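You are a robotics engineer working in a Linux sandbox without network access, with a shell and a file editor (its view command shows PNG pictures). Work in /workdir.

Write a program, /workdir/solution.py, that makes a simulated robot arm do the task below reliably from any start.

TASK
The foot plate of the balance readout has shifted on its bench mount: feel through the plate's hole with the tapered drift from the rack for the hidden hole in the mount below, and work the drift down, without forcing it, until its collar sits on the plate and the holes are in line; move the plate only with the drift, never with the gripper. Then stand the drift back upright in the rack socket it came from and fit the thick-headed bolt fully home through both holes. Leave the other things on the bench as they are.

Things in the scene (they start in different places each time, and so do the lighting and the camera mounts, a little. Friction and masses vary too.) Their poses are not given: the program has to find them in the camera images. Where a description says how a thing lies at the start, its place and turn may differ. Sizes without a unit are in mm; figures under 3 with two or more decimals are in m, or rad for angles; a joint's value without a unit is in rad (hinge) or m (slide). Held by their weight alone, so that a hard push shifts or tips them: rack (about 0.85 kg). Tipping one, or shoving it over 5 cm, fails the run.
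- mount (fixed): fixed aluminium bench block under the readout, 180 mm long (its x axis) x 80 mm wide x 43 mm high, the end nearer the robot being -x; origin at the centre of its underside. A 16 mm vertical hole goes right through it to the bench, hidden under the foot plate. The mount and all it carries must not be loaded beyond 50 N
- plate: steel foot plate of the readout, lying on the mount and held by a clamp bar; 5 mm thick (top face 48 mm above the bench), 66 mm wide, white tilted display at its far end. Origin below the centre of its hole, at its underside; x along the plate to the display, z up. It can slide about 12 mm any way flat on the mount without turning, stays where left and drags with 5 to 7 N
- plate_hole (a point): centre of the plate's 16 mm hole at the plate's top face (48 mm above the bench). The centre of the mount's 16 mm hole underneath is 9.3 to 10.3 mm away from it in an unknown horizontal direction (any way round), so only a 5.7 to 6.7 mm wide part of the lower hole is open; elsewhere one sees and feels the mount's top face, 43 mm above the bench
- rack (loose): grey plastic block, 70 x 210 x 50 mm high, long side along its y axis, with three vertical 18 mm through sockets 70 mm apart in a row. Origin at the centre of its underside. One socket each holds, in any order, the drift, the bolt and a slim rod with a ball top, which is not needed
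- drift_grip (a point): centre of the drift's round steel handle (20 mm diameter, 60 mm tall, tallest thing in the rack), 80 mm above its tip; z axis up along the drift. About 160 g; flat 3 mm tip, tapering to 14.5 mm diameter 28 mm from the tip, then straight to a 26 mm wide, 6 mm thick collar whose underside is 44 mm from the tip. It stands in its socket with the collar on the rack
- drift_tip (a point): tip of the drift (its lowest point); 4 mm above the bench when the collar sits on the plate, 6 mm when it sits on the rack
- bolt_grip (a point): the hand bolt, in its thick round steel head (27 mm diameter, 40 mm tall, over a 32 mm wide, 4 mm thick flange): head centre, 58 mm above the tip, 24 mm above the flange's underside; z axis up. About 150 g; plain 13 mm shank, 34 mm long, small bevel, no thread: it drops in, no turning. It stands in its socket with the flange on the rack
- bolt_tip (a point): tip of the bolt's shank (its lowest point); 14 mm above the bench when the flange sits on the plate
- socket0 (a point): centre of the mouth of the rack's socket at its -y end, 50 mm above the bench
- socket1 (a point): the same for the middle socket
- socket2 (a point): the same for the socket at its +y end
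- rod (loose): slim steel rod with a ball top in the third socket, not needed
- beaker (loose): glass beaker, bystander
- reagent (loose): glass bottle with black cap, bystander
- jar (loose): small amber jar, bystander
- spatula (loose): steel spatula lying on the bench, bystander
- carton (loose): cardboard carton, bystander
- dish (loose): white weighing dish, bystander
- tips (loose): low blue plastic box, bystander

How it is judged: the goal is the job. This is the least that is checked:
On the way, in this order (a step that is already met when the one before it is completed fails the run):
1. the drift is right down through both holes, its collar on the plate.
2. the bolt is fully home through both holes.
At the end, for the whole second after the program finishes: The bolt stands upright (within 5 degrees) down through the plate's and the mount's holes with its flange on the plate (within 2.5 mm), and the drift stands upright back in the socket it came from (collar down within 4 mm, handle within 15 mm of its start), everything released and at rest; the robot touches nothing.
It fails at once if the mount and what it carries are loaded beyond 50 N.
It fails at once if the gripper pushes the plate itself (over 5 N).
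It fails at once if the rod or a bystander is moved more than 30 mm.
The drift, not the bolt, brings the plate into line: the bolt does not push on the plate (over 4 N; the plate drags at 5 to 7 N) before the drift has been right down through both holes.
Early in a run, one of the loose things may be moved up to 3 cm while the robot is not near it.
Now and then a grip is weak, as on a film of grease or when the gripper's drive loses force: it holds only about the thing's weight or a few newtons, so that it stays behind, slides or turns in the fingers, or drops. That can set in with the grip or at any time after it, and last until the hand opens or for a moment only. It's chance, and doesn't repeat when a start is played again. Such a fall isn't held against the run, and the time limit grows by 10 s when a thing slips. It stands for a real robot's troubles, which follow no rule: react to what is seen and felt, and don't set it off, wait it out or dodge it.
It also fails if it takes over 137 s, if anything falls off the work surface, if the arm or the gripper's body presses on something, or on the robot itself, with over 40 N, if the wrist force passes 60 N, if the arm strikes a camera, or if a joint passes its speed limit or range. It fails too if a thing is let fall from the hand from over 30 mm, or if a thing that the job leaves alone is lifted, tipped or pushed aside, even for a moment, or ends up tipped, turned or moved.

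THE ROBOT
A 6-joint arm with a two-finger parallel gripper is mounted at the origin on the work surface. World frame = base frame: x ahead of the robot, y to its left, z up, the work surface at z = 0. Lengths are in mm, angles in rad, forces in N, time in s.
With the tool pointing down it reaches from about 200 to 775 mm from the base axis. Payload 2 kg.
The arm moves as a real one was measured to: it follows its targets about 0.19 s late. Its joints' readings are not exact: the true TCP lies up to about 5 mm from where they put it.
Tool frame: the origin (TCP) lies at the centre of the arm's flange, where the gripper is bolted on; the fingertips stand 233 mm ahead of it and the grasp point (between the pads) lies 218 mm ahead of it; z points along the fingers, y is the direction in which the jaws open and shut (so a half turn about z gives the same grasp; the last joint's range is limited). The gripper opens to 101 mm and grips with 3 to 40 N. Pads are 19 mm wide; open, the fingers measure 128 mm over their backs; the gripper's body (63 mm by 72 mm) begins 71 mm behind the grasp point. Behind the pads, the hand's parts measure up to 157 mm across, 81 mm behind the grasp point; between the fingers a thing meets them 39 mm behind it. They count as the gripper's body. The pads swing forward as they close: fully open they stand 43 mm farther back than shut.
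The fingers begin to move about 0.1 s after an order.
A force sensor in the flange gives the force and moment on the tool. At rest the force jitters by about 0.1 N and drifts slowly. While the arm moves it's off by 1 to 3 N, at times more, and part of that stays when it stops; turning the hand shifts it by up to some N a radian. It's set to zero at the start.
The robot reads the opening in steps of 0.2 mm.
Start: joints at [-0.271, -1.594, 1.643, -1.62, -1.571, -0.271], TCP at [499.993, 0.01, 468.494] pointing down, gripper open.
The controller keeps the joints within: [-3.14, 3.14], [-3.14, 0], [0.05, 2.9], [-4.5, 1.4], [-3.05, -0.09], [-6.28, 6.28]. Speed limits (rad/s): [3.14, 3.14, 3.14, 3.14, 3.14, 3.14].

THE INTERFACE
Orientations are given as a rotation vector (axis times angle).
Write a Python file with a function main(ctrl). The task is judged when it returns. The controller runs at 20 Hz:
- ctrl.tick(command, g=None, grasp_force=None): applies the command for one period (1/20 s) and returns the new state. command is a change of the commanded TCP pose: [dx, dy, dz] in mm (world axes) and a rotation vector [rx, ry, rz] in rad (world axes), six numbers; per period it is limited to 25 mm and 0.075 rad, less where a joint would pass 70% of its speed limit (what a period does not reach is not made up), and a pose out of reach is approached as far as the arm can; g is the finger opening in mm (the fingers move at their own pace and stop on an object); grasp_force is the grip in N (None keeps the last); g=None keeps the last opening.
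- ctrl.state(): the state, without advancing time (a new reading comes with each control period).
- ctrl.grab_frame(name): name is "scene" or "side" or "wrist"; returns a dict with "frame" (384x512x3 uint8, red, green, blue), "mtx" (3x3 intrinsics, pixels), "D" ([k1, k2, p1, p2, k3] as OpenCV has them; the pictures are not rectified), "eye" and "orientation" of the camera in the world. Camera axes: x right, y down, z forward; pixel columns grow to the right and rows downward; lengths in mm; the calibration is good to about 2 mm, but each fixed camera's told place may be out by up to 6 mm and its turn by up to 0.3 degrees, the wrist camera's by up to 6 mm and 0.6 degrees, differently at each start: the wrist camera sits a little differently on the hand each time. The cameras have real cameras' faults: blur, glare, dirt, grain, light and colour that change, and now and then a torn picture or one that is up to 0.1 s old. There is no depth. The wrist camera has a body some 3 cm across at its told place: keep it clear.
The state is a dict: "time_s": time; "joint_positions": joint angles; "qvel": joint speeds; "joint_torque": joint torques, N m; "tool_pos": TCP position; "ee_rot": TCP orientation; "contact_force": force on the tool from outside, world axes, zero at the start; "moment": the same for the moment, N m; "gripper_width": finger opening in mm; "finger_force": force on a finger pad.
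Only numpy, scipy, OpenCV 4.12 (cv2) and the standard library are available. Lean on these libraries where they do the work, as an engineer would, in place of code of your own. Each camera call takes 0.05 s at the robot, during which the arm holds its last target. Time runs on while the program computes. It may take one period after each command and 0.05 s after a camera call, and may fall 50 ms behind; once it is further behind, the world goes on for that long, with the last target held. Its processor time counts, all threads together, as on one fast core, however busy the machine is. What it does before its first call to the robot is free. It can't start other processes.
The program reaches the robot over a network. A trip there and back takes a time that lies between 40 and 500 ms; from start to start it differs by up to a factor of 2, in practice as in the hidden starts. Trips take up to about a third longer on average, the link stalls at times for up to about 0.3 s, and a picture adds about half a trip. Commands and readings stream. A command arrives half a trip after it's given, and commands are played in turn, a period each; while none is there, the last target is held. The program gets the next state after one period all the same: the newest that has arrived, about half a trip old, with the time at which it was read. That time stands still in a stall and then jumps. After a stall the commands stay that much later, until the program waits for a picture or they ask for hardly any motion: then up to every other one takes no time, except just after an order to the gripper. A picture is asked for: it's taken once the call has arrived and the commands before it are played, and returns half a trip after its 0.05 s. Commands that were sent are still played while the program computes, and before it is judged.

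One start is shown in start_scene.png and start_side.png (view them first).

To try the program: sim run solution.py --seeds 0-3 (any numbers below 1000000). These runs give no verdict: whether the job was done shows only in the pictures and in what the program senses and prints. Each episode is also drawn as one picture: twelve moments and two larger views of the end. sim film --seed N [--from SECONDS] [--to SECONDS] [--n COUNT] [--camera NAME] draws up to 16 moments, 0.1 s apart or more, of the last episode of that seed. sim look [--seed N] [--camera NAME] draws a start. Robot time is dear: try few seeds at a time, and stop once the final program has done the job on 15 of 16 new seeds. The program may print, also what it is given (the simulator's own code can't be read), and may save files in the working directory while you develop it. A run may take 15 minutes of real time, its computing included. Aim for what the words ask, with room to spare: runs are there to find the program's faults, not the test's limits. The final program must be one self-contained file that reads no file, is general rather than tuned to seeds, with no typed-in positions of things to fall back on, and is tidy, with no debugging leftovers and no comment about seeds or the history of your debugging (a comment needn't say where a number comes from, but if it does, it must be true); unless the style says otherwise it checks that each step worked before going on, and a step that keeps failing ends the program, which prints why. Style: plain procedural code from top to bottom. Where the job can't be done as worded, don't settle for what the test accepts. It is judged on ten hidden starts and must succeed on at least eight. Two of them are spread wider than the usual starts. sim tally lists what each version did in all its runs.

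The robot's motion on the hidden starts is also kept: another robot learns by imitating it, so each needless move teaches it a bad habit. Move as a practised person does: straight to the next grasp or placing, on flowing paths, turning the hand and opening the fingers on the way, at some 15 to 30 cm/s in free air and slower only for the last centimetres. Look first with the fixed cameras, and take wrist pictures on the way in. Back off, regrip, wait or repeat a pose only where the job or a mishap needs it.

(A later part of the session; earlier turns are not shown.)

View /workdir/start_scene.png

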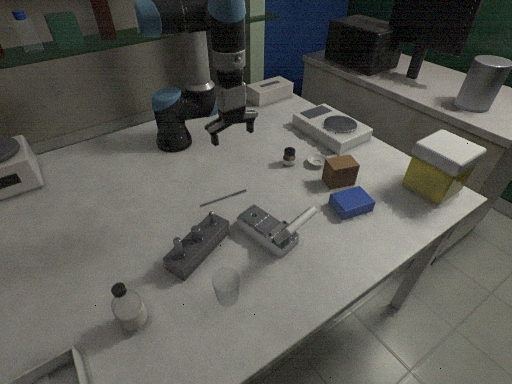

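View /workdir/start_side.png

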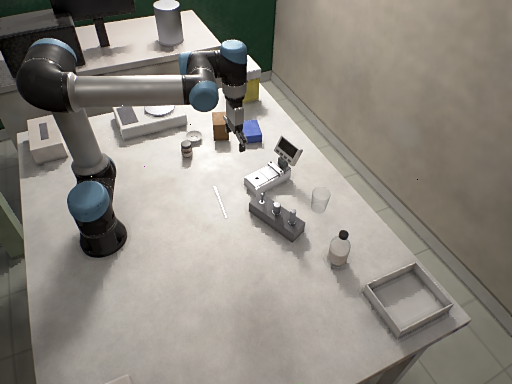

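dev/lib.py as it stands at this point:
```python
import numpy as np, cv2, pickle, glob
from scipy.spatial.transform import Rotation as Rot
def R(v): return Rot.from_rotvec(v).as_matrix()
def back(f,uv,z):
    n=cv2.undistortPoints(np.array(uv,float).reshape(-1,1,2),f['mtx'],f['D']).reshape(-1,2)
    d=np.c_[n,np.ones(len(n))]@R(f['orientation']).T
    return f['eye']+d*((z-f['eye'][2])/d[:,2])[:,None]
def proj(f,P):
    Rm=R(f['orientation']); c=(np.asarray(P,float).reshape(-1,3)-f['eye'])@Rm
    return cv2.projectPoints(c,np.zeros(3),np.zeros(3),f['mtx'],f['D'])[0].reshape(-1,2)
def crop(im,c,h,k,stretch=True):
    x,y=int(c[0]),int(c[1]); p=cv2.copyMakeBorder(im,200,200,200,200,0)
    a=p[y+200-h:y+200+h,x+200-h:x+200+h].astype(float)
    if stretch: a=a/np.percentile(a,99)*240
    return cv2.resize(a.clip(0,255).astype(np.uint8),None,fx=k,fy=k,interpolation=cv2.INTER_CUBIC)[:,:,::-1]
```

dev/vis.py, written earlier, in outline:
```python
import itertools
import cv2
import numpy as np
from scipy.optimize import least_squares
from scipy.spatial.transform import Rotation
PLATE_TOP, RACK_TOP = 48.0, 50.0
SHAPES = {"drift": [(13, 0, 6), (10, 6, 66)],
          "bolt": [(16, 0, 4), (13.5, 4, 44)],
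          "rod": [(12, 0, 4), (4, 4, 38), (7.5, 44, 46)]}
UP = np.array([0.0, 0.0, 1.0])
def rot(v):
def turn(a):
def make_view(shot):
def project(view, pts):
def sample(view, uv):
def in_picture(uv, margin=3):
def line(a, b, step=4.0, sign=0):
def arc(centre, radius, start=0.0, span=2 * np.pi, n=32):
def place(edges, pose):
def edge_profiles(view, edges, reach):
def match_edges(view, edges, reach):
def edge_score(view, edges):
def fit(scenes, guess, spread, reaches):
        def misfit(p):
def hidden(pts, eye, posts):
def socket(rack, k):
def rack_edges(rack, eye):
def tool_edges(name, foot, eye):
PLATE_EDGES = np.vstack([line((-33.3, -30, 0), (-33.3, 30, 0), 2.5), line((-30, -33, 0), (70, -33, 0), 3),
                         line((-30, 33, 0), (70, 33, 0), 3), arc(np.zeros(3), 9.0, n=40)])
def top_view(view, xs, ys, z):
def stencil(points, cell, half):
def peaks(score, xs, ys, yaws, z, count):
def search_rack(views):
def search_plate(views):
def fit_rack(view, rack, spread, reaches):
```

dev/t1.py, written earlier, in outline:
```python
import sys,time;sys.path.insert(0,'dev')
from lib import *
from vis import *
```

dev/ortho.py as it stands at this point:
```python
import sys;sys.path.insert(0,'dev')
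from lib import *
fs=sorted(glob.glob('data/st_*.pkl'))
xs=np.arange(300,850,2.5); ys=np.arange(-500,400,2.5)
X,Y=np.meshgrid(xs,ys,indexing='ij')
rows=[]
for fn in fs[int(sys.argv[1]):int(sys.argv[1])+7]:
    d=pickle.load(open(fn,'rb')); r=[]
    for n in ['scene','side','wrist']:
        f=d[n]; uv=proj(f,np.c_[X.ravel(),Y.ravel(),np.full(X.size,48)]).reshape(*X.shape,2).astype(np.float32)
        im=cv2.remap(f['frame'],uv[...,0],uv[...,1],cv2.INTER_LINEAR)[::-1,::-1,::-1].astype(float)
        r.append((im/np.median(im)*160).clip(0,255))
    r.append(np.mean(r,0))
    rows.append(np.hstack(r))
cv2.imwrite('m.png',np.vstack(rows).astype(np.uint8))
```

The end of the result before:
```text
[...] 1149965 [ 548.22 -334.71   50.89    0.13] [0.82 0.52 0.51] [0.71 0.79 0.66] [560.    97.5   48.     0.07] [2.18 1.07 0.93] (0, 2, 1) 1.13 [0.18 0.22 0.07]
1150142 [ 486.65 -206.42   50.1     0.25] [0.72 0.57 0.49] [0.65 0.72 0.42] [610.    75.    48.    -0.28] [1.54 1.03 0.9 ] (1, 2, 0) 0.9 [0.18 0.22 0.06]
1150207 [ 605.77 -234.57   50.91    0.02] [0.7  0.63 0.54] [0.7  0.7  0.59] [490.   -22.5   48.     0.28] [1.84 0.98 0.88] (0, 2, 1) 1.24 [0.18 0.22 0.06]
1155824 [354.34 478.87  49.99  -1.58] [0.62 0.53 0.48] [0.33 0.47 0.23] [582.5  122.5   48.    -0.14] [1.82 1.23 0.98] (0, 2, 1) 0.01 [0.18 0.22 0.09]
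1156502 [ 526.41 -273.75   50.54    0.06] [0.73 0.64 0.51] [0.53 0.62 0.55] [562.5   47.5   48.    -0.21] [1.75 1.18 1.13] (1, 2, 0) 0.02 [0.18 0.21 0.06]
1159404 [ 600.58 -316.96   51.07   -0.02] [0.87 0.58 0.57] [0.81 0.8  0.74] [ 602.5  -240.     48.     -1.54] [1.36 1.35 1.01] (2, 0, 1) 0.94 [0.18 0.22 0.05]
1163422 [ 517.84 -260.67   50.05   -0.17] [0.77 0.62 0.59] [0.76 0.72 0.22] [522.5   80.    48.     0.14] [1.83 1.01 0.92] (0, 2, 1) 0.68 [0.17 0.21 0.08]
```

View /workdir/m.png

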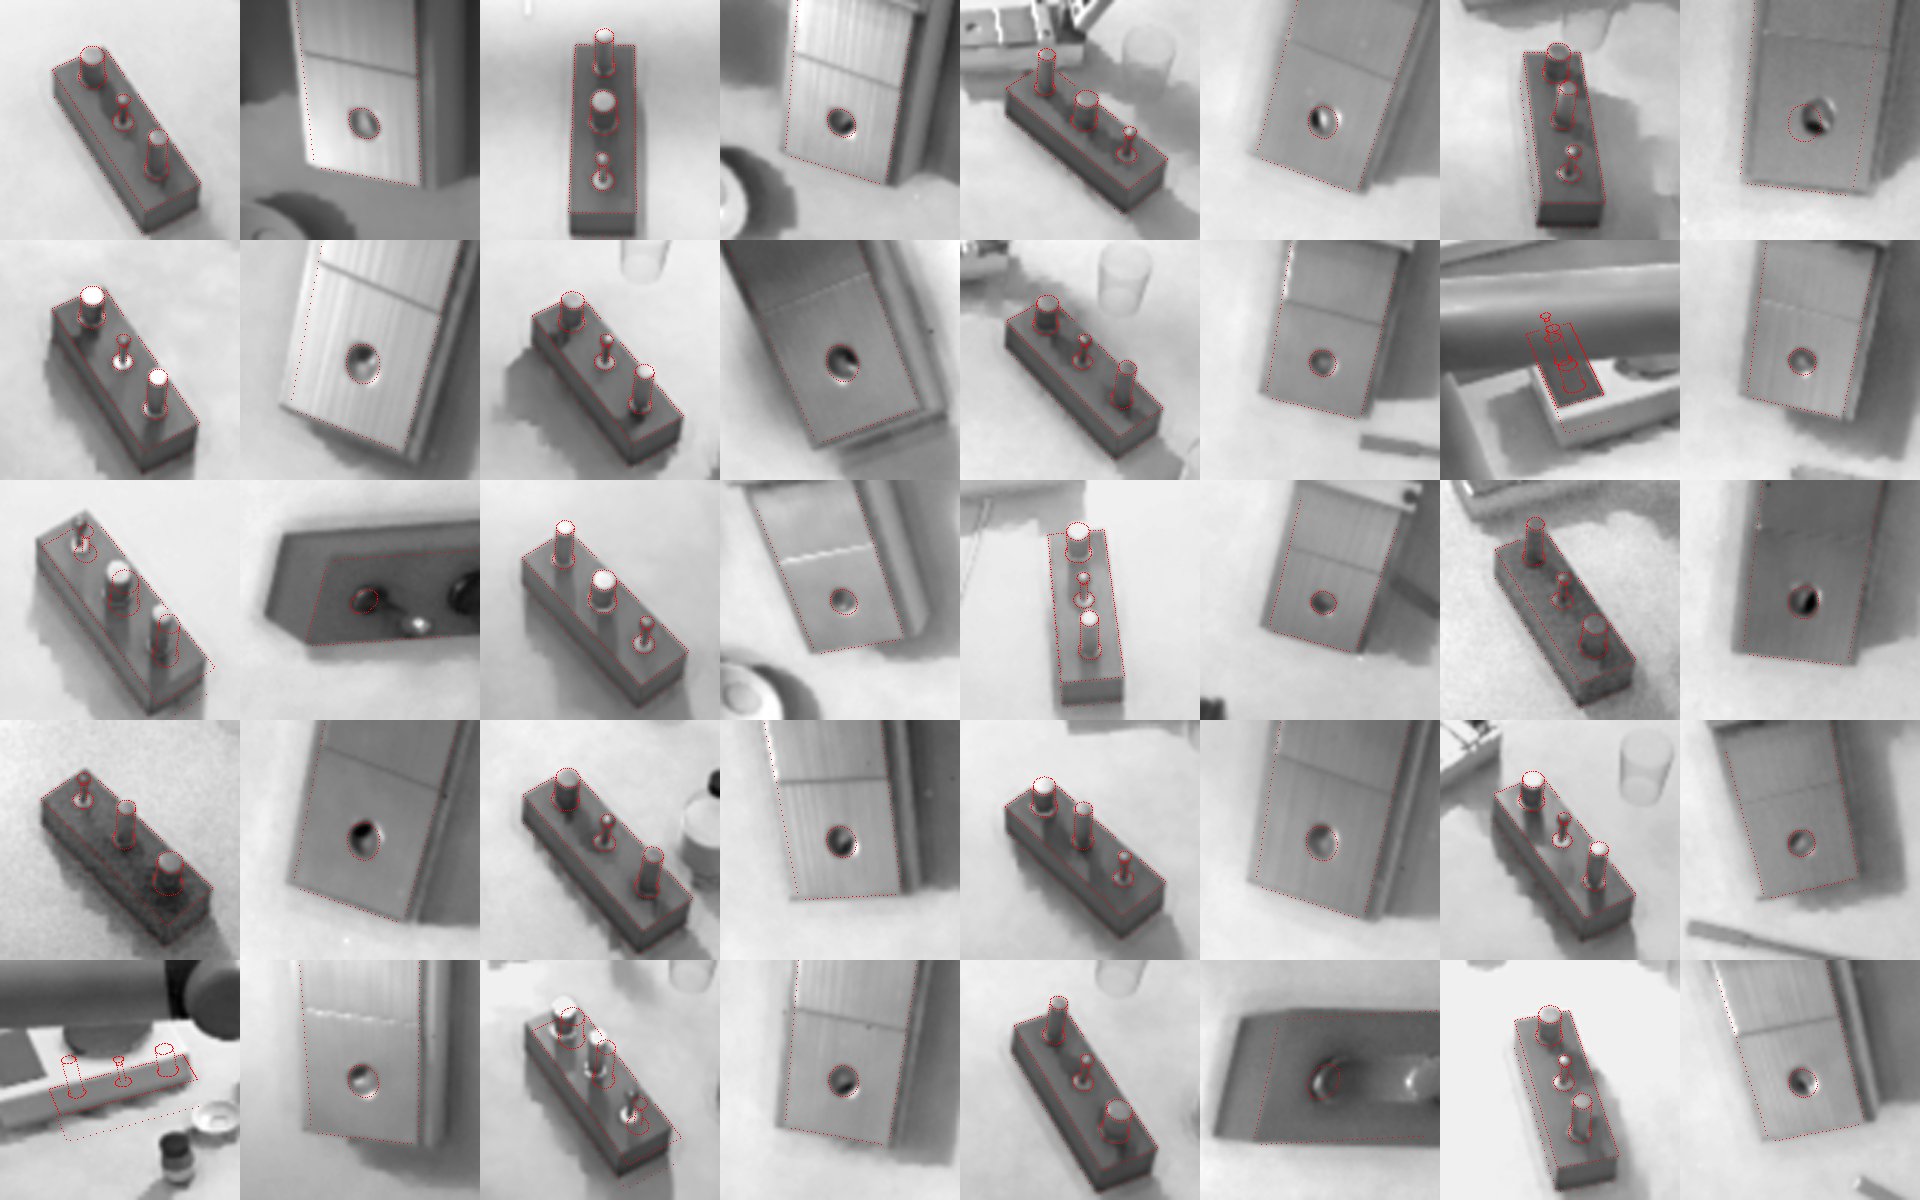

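```bash
cd /workdir; python3 -c "
import sys;sys.path.insert(0,'dev')
from lib import *
d=pickle.load(open('data/st_1131432.pkl','rb'))
im=d['wrist']['frame'][200:384,110:430,::-1]
im=cv2.resize(im,None,fx=5,fy=5,interpolation=cv2.INTER_CUBIC)
for u in range(110,430,10):
  for v in range(200,384,10): cv2.circle(im,((u-110)*5+2,(v-200)*5+2),1 if u%50 or v%50 else 3,(0,0,255),-1)
cv2.imwrite('m.png',im)
"
```

View /workdir/m.png

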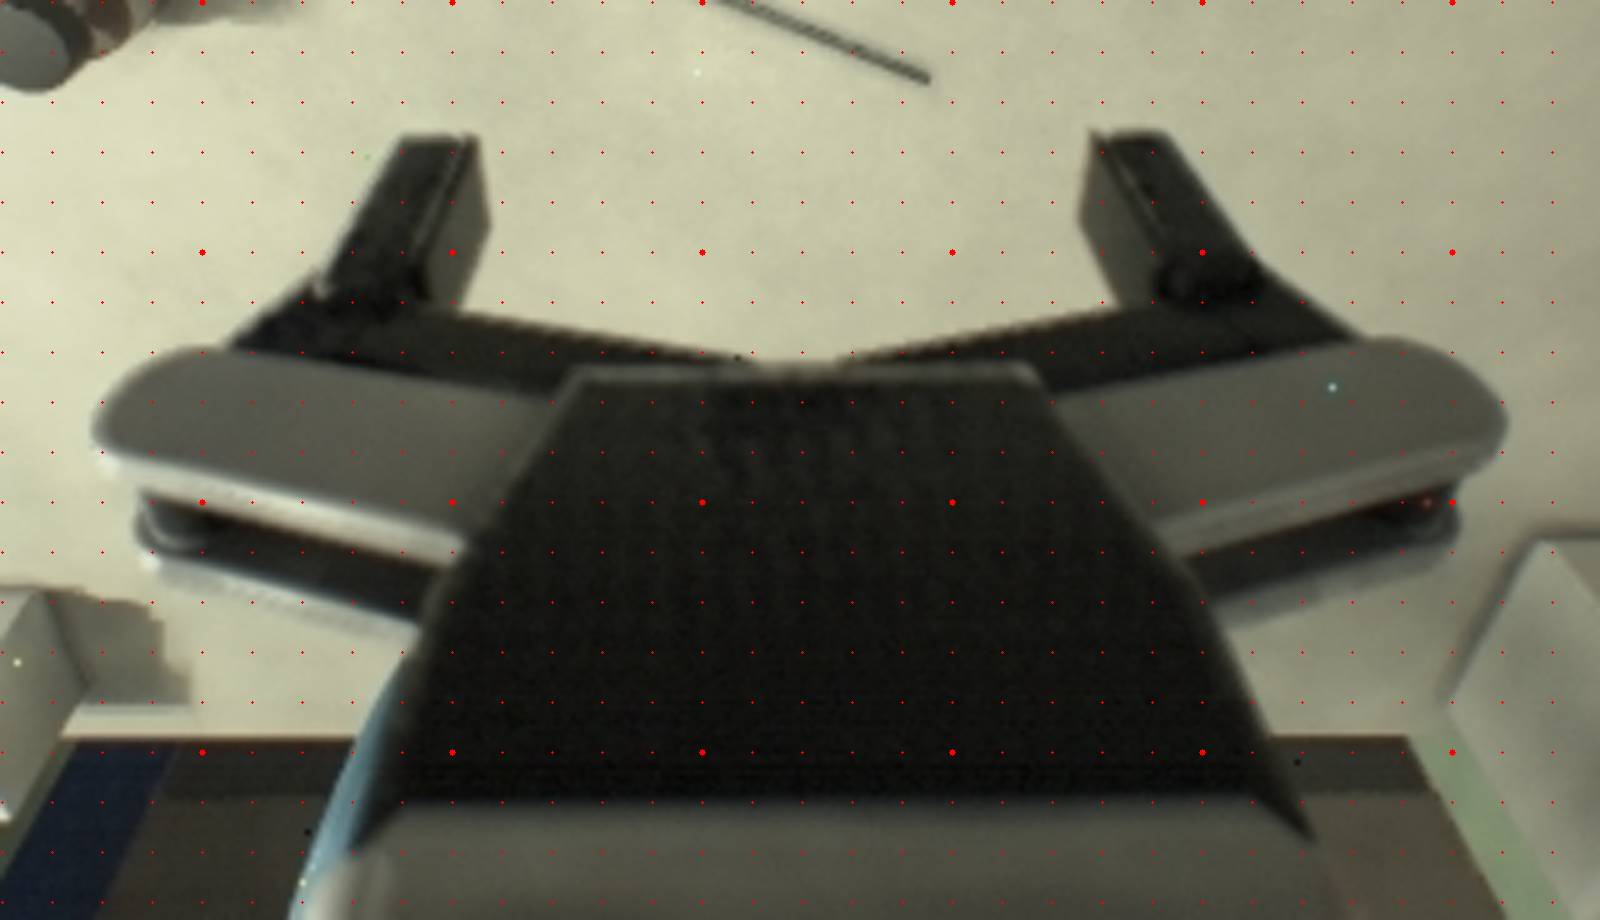

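```bash
cd /workdir; cat > dev/cal.py <<'E'
import sys,time;sys.path.insert(0,'dev')
from lib import *
from vis import *
from t1 import draw
o,log=pickle.load(open('data/p2.pkl','rb'))
s=o[0]['s'];f=o[0]['wrist'];Rt=R(s['ee_rot'])
CE=Rt.T@(f['eye']-s['tool_pos']); CR=Rt.T@R(f['orientation']); print(CE,Rot.from_matrix(CR).as_rotvec())
def corrected(v,c):
    Rt=v['R']@CR.T; return dict(v,eye=v['eye']+Rt@c[:3],R=Rt@rot(c[3:6])@CR)
V=[make_view(a['wrist']) for a in o]
x0=np.r_[np.zeros(6),622.2,-178.9,50,0.27,572,32,48,-0.335]
sp=np.r_[4,4,4,.007,.007,.007,8,8,3,.05,8,8,3,.05]
ER=[rack_edges(x0[6:10],v['eye']) for v in V]
ET=[np.vstack([place(tool_edges(n,socket(x0[6:10],k),v['eye']),np.r_[turn(.27)@[0,70.*(k-1),0]]) for n,k in [('drift',2),('bolt',1)]]) for v in V]
def sc(p):
    out=[]
    for i in [0,1,2,3,4,5,8,9]:
        v=corrected(V[i],p[:6]); E=[place(ER[i],p[6:10]),place(ET[i],p[6:9])]
        if i!=3: E.append(place(PLATE_EDGES,p[10:]))
        out.append((v,np.vstack(E)))
    return out
x=fit(sc,x0,sp,[4,3,2,1.5,1.5]); np.set_printoptions(precision=4); print(x)
for i in [0,1,2,3,4,5,8,9,10]:
    v=corrected(V[i],x[:6]); r=fit_rack(v,x[6:10],[8,8,4,.05],[2,1.5]); pl=fit(lambda q:[(v,place(PLATE_EDGES,q))],x[10:],np.array([5,5,.1,.05]),[2,1.5])
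    T=[]
    for n,k in [('drift',2),('bolt',1)]:
        ft=socket(r[0],k); E=tool_edges(n,ft,v['eye']); T+=list((fit(lambda q:[(v,place(E,q))],ft,np.array([3,3,.1]),[2,1.5])-ft)[:2])
    print(i,(r[0]-x[6:10]).round(2),(pl-x[10:]).round(2),np.round(T,2))
cv2.imwrite('m.png',np.vstack([np.hstack([draw(v,E,project(v,[600,-80,50])[0],128,3) for v,E in sc(x)[k:k+2]]) for k in (0,6)]))
# gripper model
seg=[((1105,131),(1160,131),7,7),((1172,142),(1250,255),7,7),((1090,140),(1079,210),8,-8),((1082,228),(1115,295),-9.5,-9.5),
 ((870,353),(1105,308),7,7),((1270,268),(1350,330),7,7),((1420,345),(1485,385),15,15),((1502,405),(1503,440),15,15),((1060,405),(1140,515),18,18),((1220,630),(1265,725),18,18),((900,797),(1230,795),18,18)]
def tv(v,c): return dict(v,eye=CE+c[:3],R=rot(c[3:6])@CR)
v0=tv(V[0],x[:6]); M=[]
for a,b,xa,xb in seg:
    for p,xx in ((a,xa),(b,xb)):
        d=v0['R']@np.linalg.inv(v0['K'])@[109.6+p[0]/5,199.6+p[1]/5,1]; M.append(v0['eye']+d*(xx-v0['eye'][0])/d[0])
M=np.array(M); print(M.reshape(-1,6).round(1))
pickle.dump((CE,CR,x,M),open('data/cal.pkl','wb'))
E
python3 dev/cal.py
```

View /workdir/m.png

```text
[94.8  -1.85 60.2 ] [-0.34 -0.34  1.54]
[   4.0545   -3.0535    3.0877   -0.0048    0.0016   -0.0043  627.6085 -176.7284   50.7211    0.2776  575.4036   34.2846   49.0228   -0.3439]
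0 [-0.15  0.32  0.49 -0.  ] [-0.47  0.46  0.   -0.  ] [1.2  0.58 1.3  1.07]
1 [-0.17  0.26  1.38  0.  ] [-0.78  0.28  0.   -0.  ] [ 0.79  1.   -1.35  1.  ]
2 [ 0.07 -0.17  0.64 -0.  ] [ 0.66 -0.42  0.   -0.  ] [-1.51 -0.08  1.36  0.75]
3 [-0.06 -0.31  2.02 -0.  ] [ 1.01 -0.26 -0.    0.  ] [-0.9   1.53  0.78  0.95]
4 [ 0.07  1.01  1.02 -0.  ] [-0.01  0.11  0.   -0.  ] [-0.49 -1.08  1.32  0.6 ]
5 [-0.02  0.11  0.23 -0.  ] [-0.04 -0.08  0.   -0.  ] [ 0.03  0.19 -0.36  0.46]
8 [ 1.2  -0.45  3.46 -0.  ] [ 1.32 -0.56 -0.    0.  ] [-1.77  0.21  1.36  1.13]
9 [0.43 0.01 0.45 0.  ] [ 1.16 -0.33  0.    0.01] [-0.8  -0.09 -1.32  0.17]
10 [ 0.42 -0.58  0.78 -0.  ] [ 1.29 -1.03 -0.    0.01] [-0.95 -0.02 -1.54  0.22]
[[  7.   55.8 195.7   7.   65.2 195.7]
 [  7.   66.  192.5   7.   65.9 165.3]
 [  8.   51.7 191.6  -8.   52.8 193.3]
 [ -9.5  52.6 190.4  -9.5  52.7 174.7]
 [  7.   10.  148.    7.   41.8 155.4]
 [  7.   67.4 162.8   7.   72.  151.6]
 [ 15.   72.1 141.7  15.   75.6 136.1]
 [ 15.   75.5 133.5  15.   72.5 129.3]
 [ 18.   27.  131.1  18.   30.7 119.3]
 [ 18.   33.5 109.4  18.   33.8 102.7]
 [ 18.    5.7  98.4  18.   29.2  98.5]]
```

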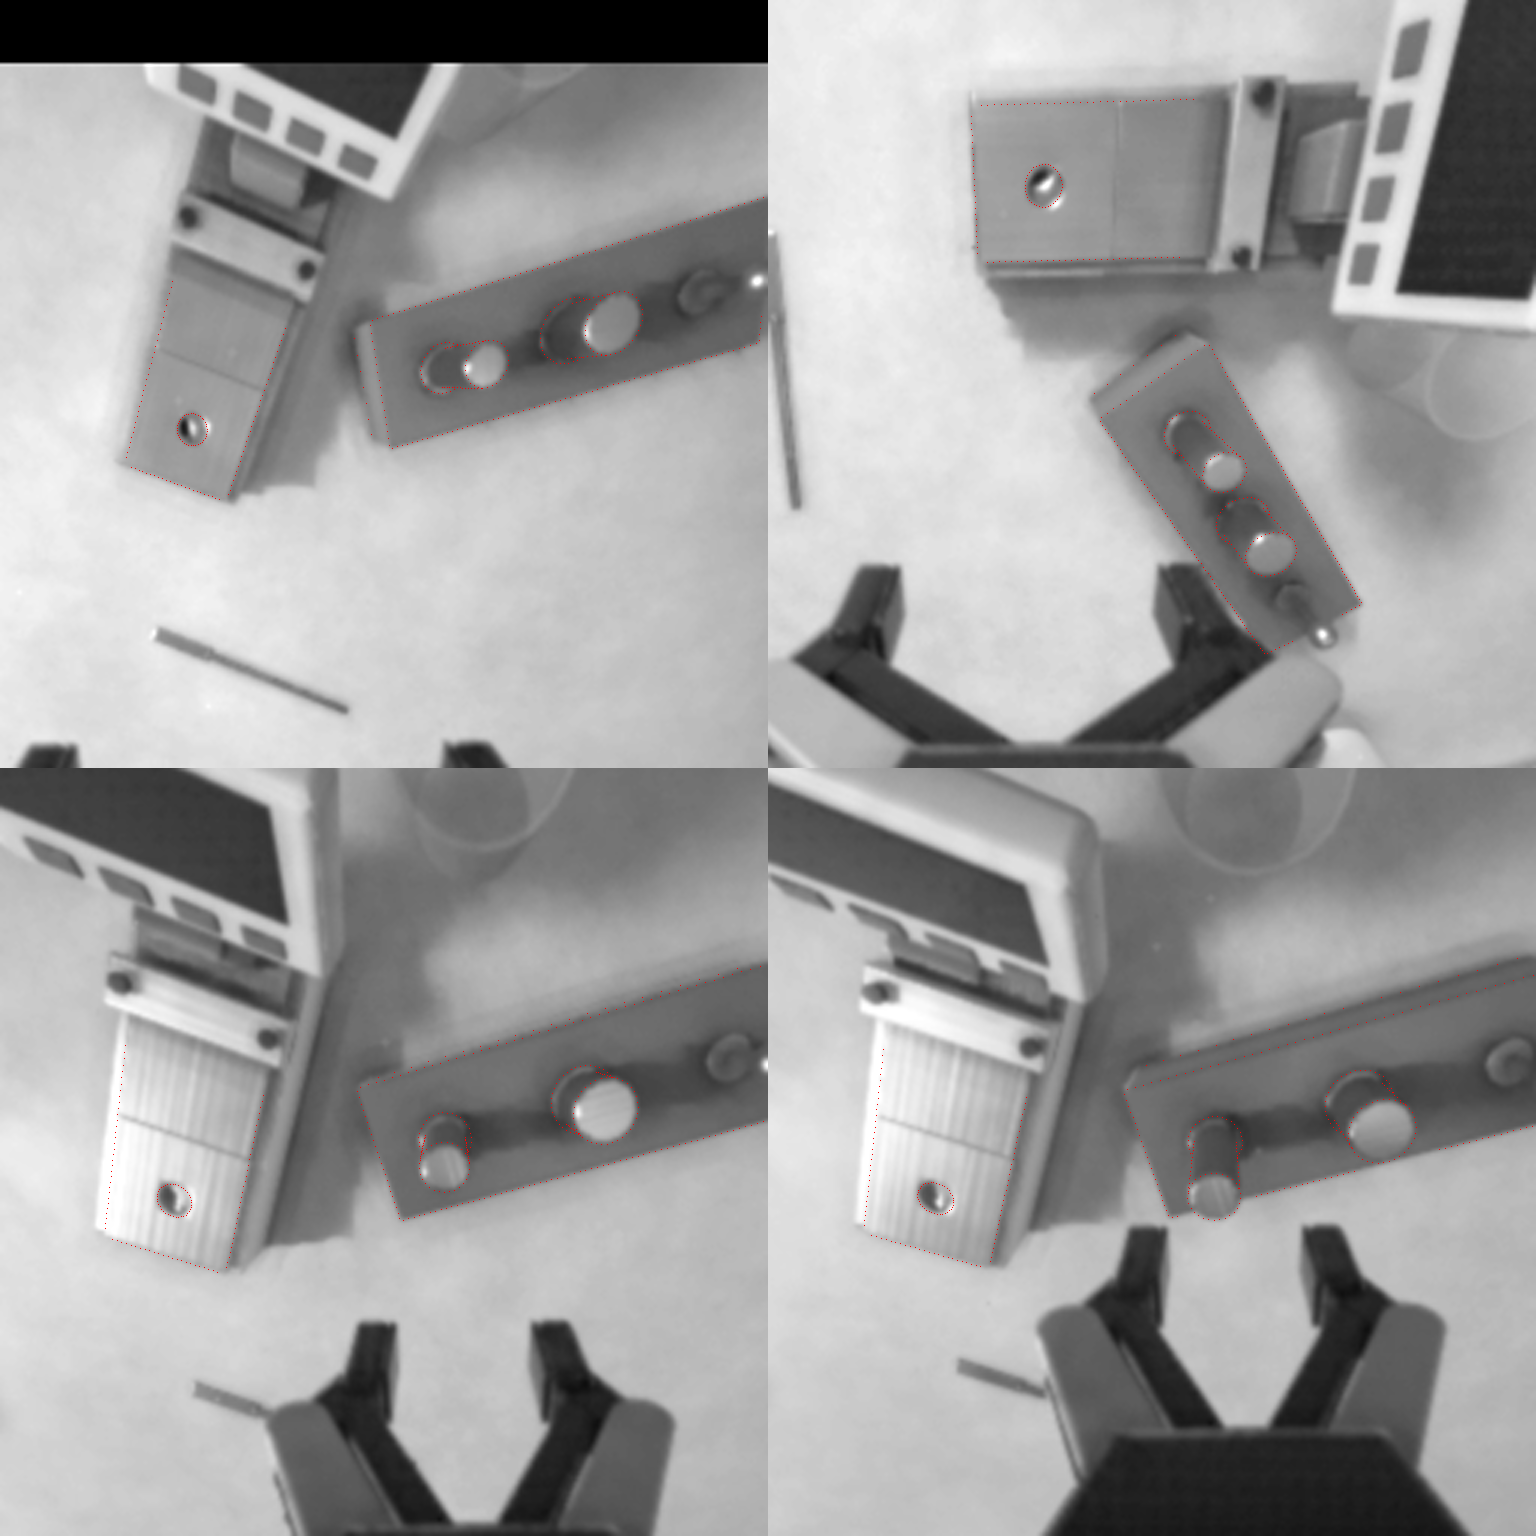

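```bash
cd /workdir; cat > dev/cal2.py <<'E'
import sys,time;sys.path.insert(0,'dev')
from lib import *
from vis import *
from t1 import draw
CE,CR,x,M0=pickle.load(open('data/cal.pkl','rb'))
fs=sorted(glob.glob('data/st_*.pkl'))
V=[make_view(pickle.load(open(f,'rb'))['wrist']) for f in fs]
def tv(v,c): return dict(v,eye=CE+c[:3],R=rot(c[3:6])@CR)
M0=M0.reshape(-1,6)
sg=[1,1,-1,-1,1,1,1,1,1,1,-1]
NS=[int(np.linalg.norm(project(tv(V[0],np.zeros(6)),m[:3])-project(tv(V[0],np.zeros(6)),m[3:]))/2) for m in M0]
NS=[min(max(n,5),12) for n in NS]
def edges(M):
    E=[]
    for m,s,n in zip(M,sg,NS):
        E.append(line(m[:3],m[3:],np.linalg.norm(m[3:]-m[:3])/(n+.5),-s))
    E=np.vstack(E); return np.vstack([E,E*[1,-1,1,1,-1,1,-1]])
def init(v,E):
    best=[]
    g=[(a,b,c) for a in np.arange(-7.5,7.6,1.5) for b in np.arange(-7.5,7.6,1.5) for c in np.arange(-6,6.1,3)]
    s=[]
    for c in g:
        _,_,_,sl=edge_profiles(tv(v,np.r_[c,0,0,0]),E,1.0); m=sl.max(1); s.append(np.mean(m/(m+.15)))
    return np.r_[g[np.argmax(s)],0,0,0]
E=edges(M0)
v=tv(V[2],x[:6]); _,_,w,sh=match_edges(v,E,2); k=0
for n in NS*2: print(w[k:k+n].mean().round(2),sh[k:k+n].mean().round(2),end=' | '); k+=n
C=np.array([init(v,E) for v in V]); M=M0.copy(); print()
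sp=np.r_[3.5,3.5,3.5,.006,.006,.006]
for reach in [3,2,1.5,1.5]:
    E=edges(M); found=[match_edges(tv(v,c),E,reach) for v,c in zip(V,C)]
    def res(p):
        Mm=p[:66].reshape(-1,6); Cc=p[66:].reshape(-1,6); E=edges(Mm); r=[]
        for v,c,f in zip(V,Cc,found):
            e=((project(tv(v,c),E[:,:3])-f[0])*f[1]).sum(1); s=.25*reach
            r.append(2*f[2]*np.sign(e)*s*np.sqrt(np.log1p((e/s)**2)))
        return np.r_[np.concatenate(r),(Cc/sp).ravel(),((Mm-M0)/5).ravel(),(Mm[2:4,[1,4]].ravel()-50.5)*3,(Mm[2,[2,5]]-190)*1,(Mm[2,0]+Mm[2,3])*.0]
    r=least_squares(res,np.r_[M.ravel(),C.ravel()],x_scale=np.r_[np.ones(66),np.tile(sp,len(V))],max_nfev=8)
    M=r.x[:66].reshape(-1,6); C=r.x[66:].reshape(-1,6); print(r.cost)
print(M.round(1)); print(np.c_[C[:,:3],np.degrees(C[:,3:]),np.linalg.norm(C[:,:3],axis=1),np.degrees(np.linalg.norm(C[:,3:],axis=1))].round(2)); print(C.mean(0),C.std(0)); print('bundle seed0',x[:3],np.degrees(x[3:6]))
E=edges(M); S=np.array([match_edges(tv(v,c),E,1.5)[3] for v,c in zip(V,C)]); W=np.array([match_edges(tv(v,c),E,1.5)[2] for v,c in zip(V,C)]);k=0
for n in NS*2: print(W[:,k:k+n].mean().round(2),S[:,k:k+n].mean().round(2),S[:,k:k+n].mean(1).std().round(2),end=' | '); k+=n
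pickle.dump((M,C,sg,NS),open('data/cal2.pkl','wb'))
E
time python3 dev/cal2.py
```

```text
0.89 0.26 | 0.9 -0.3 | 0.86 -0.05 | 0.87 0.42 | 0.89 0.08 | 0.89 0.05 | 0.84 -0.88 | 0.82 -0.53 | 0.75 1.62 | 0.87 -0.29 | 0.84 0.58 | 0.86 -1.08 | 0.22 -1.88 | 0.87 -1.4 | 0.05 -1.66 | 0.89 -0.22 | 0.12 -1.75 | 0.69 -1.59 | 0.62 -1.57 | 0.44 0.63 | 0.57 -1.45 | 0.87 -1.21 | 
669.0029035549072
379.5171742322901
297.9331493655766
348.54379395903885
[[  6.5  55.8 192.4   6.   65.2 193. ]
 [  5.6  65.  192.6   8.6  62.9 165.8]
 [  8.2  50.7 189.6  -7.8  50.7 189.5]
 [ -9.5  50.5 190.5 -10.   50.4 174.8]
 [  6.9  10.2 145.8   5.3  41.7 154.1]
 [  4.8  66.1 162.6   6.   69.9 151.3]
 [ 11.4  73.8 140.3  11.1  76.7 139.1]
 [ 18.2  73.2 130.7  15.3  72.4 129. ]
 [ 16.   25.2 129.9  13.2  31.1 120.2]
 [ 14.2  33.5 109.6  14.4  34.  105.2]
 [ 17.5   6.   96.5  16.9  30.1  96.8]]
[[-0.53  1.27  0.89  0.08  0.19  0.27  1.64  0.34]
 [ 4.74 -1.28 -1.81  0.59  0.17  0.1   5.23  0.62]
 [ 2.69 -3.38  1.64 -0.36  0.16  0.15  4.62  0.43]
 [-1.15 -2.66  3.53 -0.05  0.3   0.13  4.57  0.33]
 [-2.45  3.98  2.58 -0.13  0.46 -0.11  5.34  0.49]
 [ 1.46  2.95  0.91 -0.18  0.25  0.11  3.42  0.32]
 [ 3.93  2.38 -2.71 -0.26  0.01  0.1   5.33  0.28]
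 [-2.69 -0.73  3.11 -0.09  0.05 -0.04  4.18  0.1 ]
 [-2.89 -2.01 -2.39  0.21 -0.49 -0.07  4.26  0.54]
 [ 0.29 -2.48  1.69  0.23 -0.3   0.24  3.02  0.45]
 [ 2.35 -1.65  4.54  0.16  0.02 -0.1   5.38  0.19]
 [-3.88  0.2   3.26  0.34 -0.17 -0.3   5.07  0.49]
 [ 0.16 -0.89 -4.75 -0.12 -0.24  0.29  4.84  0.4 ]
 [-0.84 -1.57  2.04 -0.22  0.06  0.03  2.71  0.23]
 [ 4.27 -1.34 -0.58  0.33  0.11 -0.14  4.51  0.38]
 [ 2.15 -2.45  1.12 -0.07  0.07  0.04  3.44  0.11]
 [ 1.8   0.77  2.88  0.31  0.36  0.04  3.48  0.48]
 [ 0.06 -2.83  2.82  0.4  -0.22  0.14  4.    0.48]
 [ 2.36  1.63  0.92  0.08 -0.48 -0.41  3.01  0.64]
 [ 0.93  1.72  0.93  0.4   0.16 -0.13  2.16  0.45]]
[ 0.64 -0.42  1.03  0.    0.    0.  ] [2.41 2.09 2.33 0.   0.   0.  ]
bundle seed0 [ 4.05 -3.05  3.09] [-0.27  0.09 -0.25]
0.88 0.07 0.07 | 0.89 0.01 0.05 | 0.86 0.03 0.12 | 0.87 -0.06 0.2 | 0.9 -0.05 0.09 | 0.9 -0.02 0.09 | 0.78 -0.35 0.17 | 0.27 -0.43 0.38 | 0.78 -0.05 0.37 | 0.88 -0.06 0.13 | 0.81 -0.04 0.23 | 0.89 0.03 0.13 | 0.88 0.01 0.12 | 0.89 0.01 0.09 | 0.88 -0.01 0.1 | 0.9 -0.04 0.13 | 0.88 -0.04 0.33 | 0.74 0.59 0.44 | 0.32 -0.91 0.41 | 0.79 -0.22 0.47 | 0.87 0.18 0.19 | 0.8 -0.14 0.38 | 

real	0m15.409s
user	0m38.155s
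sys	0m0.184s
```

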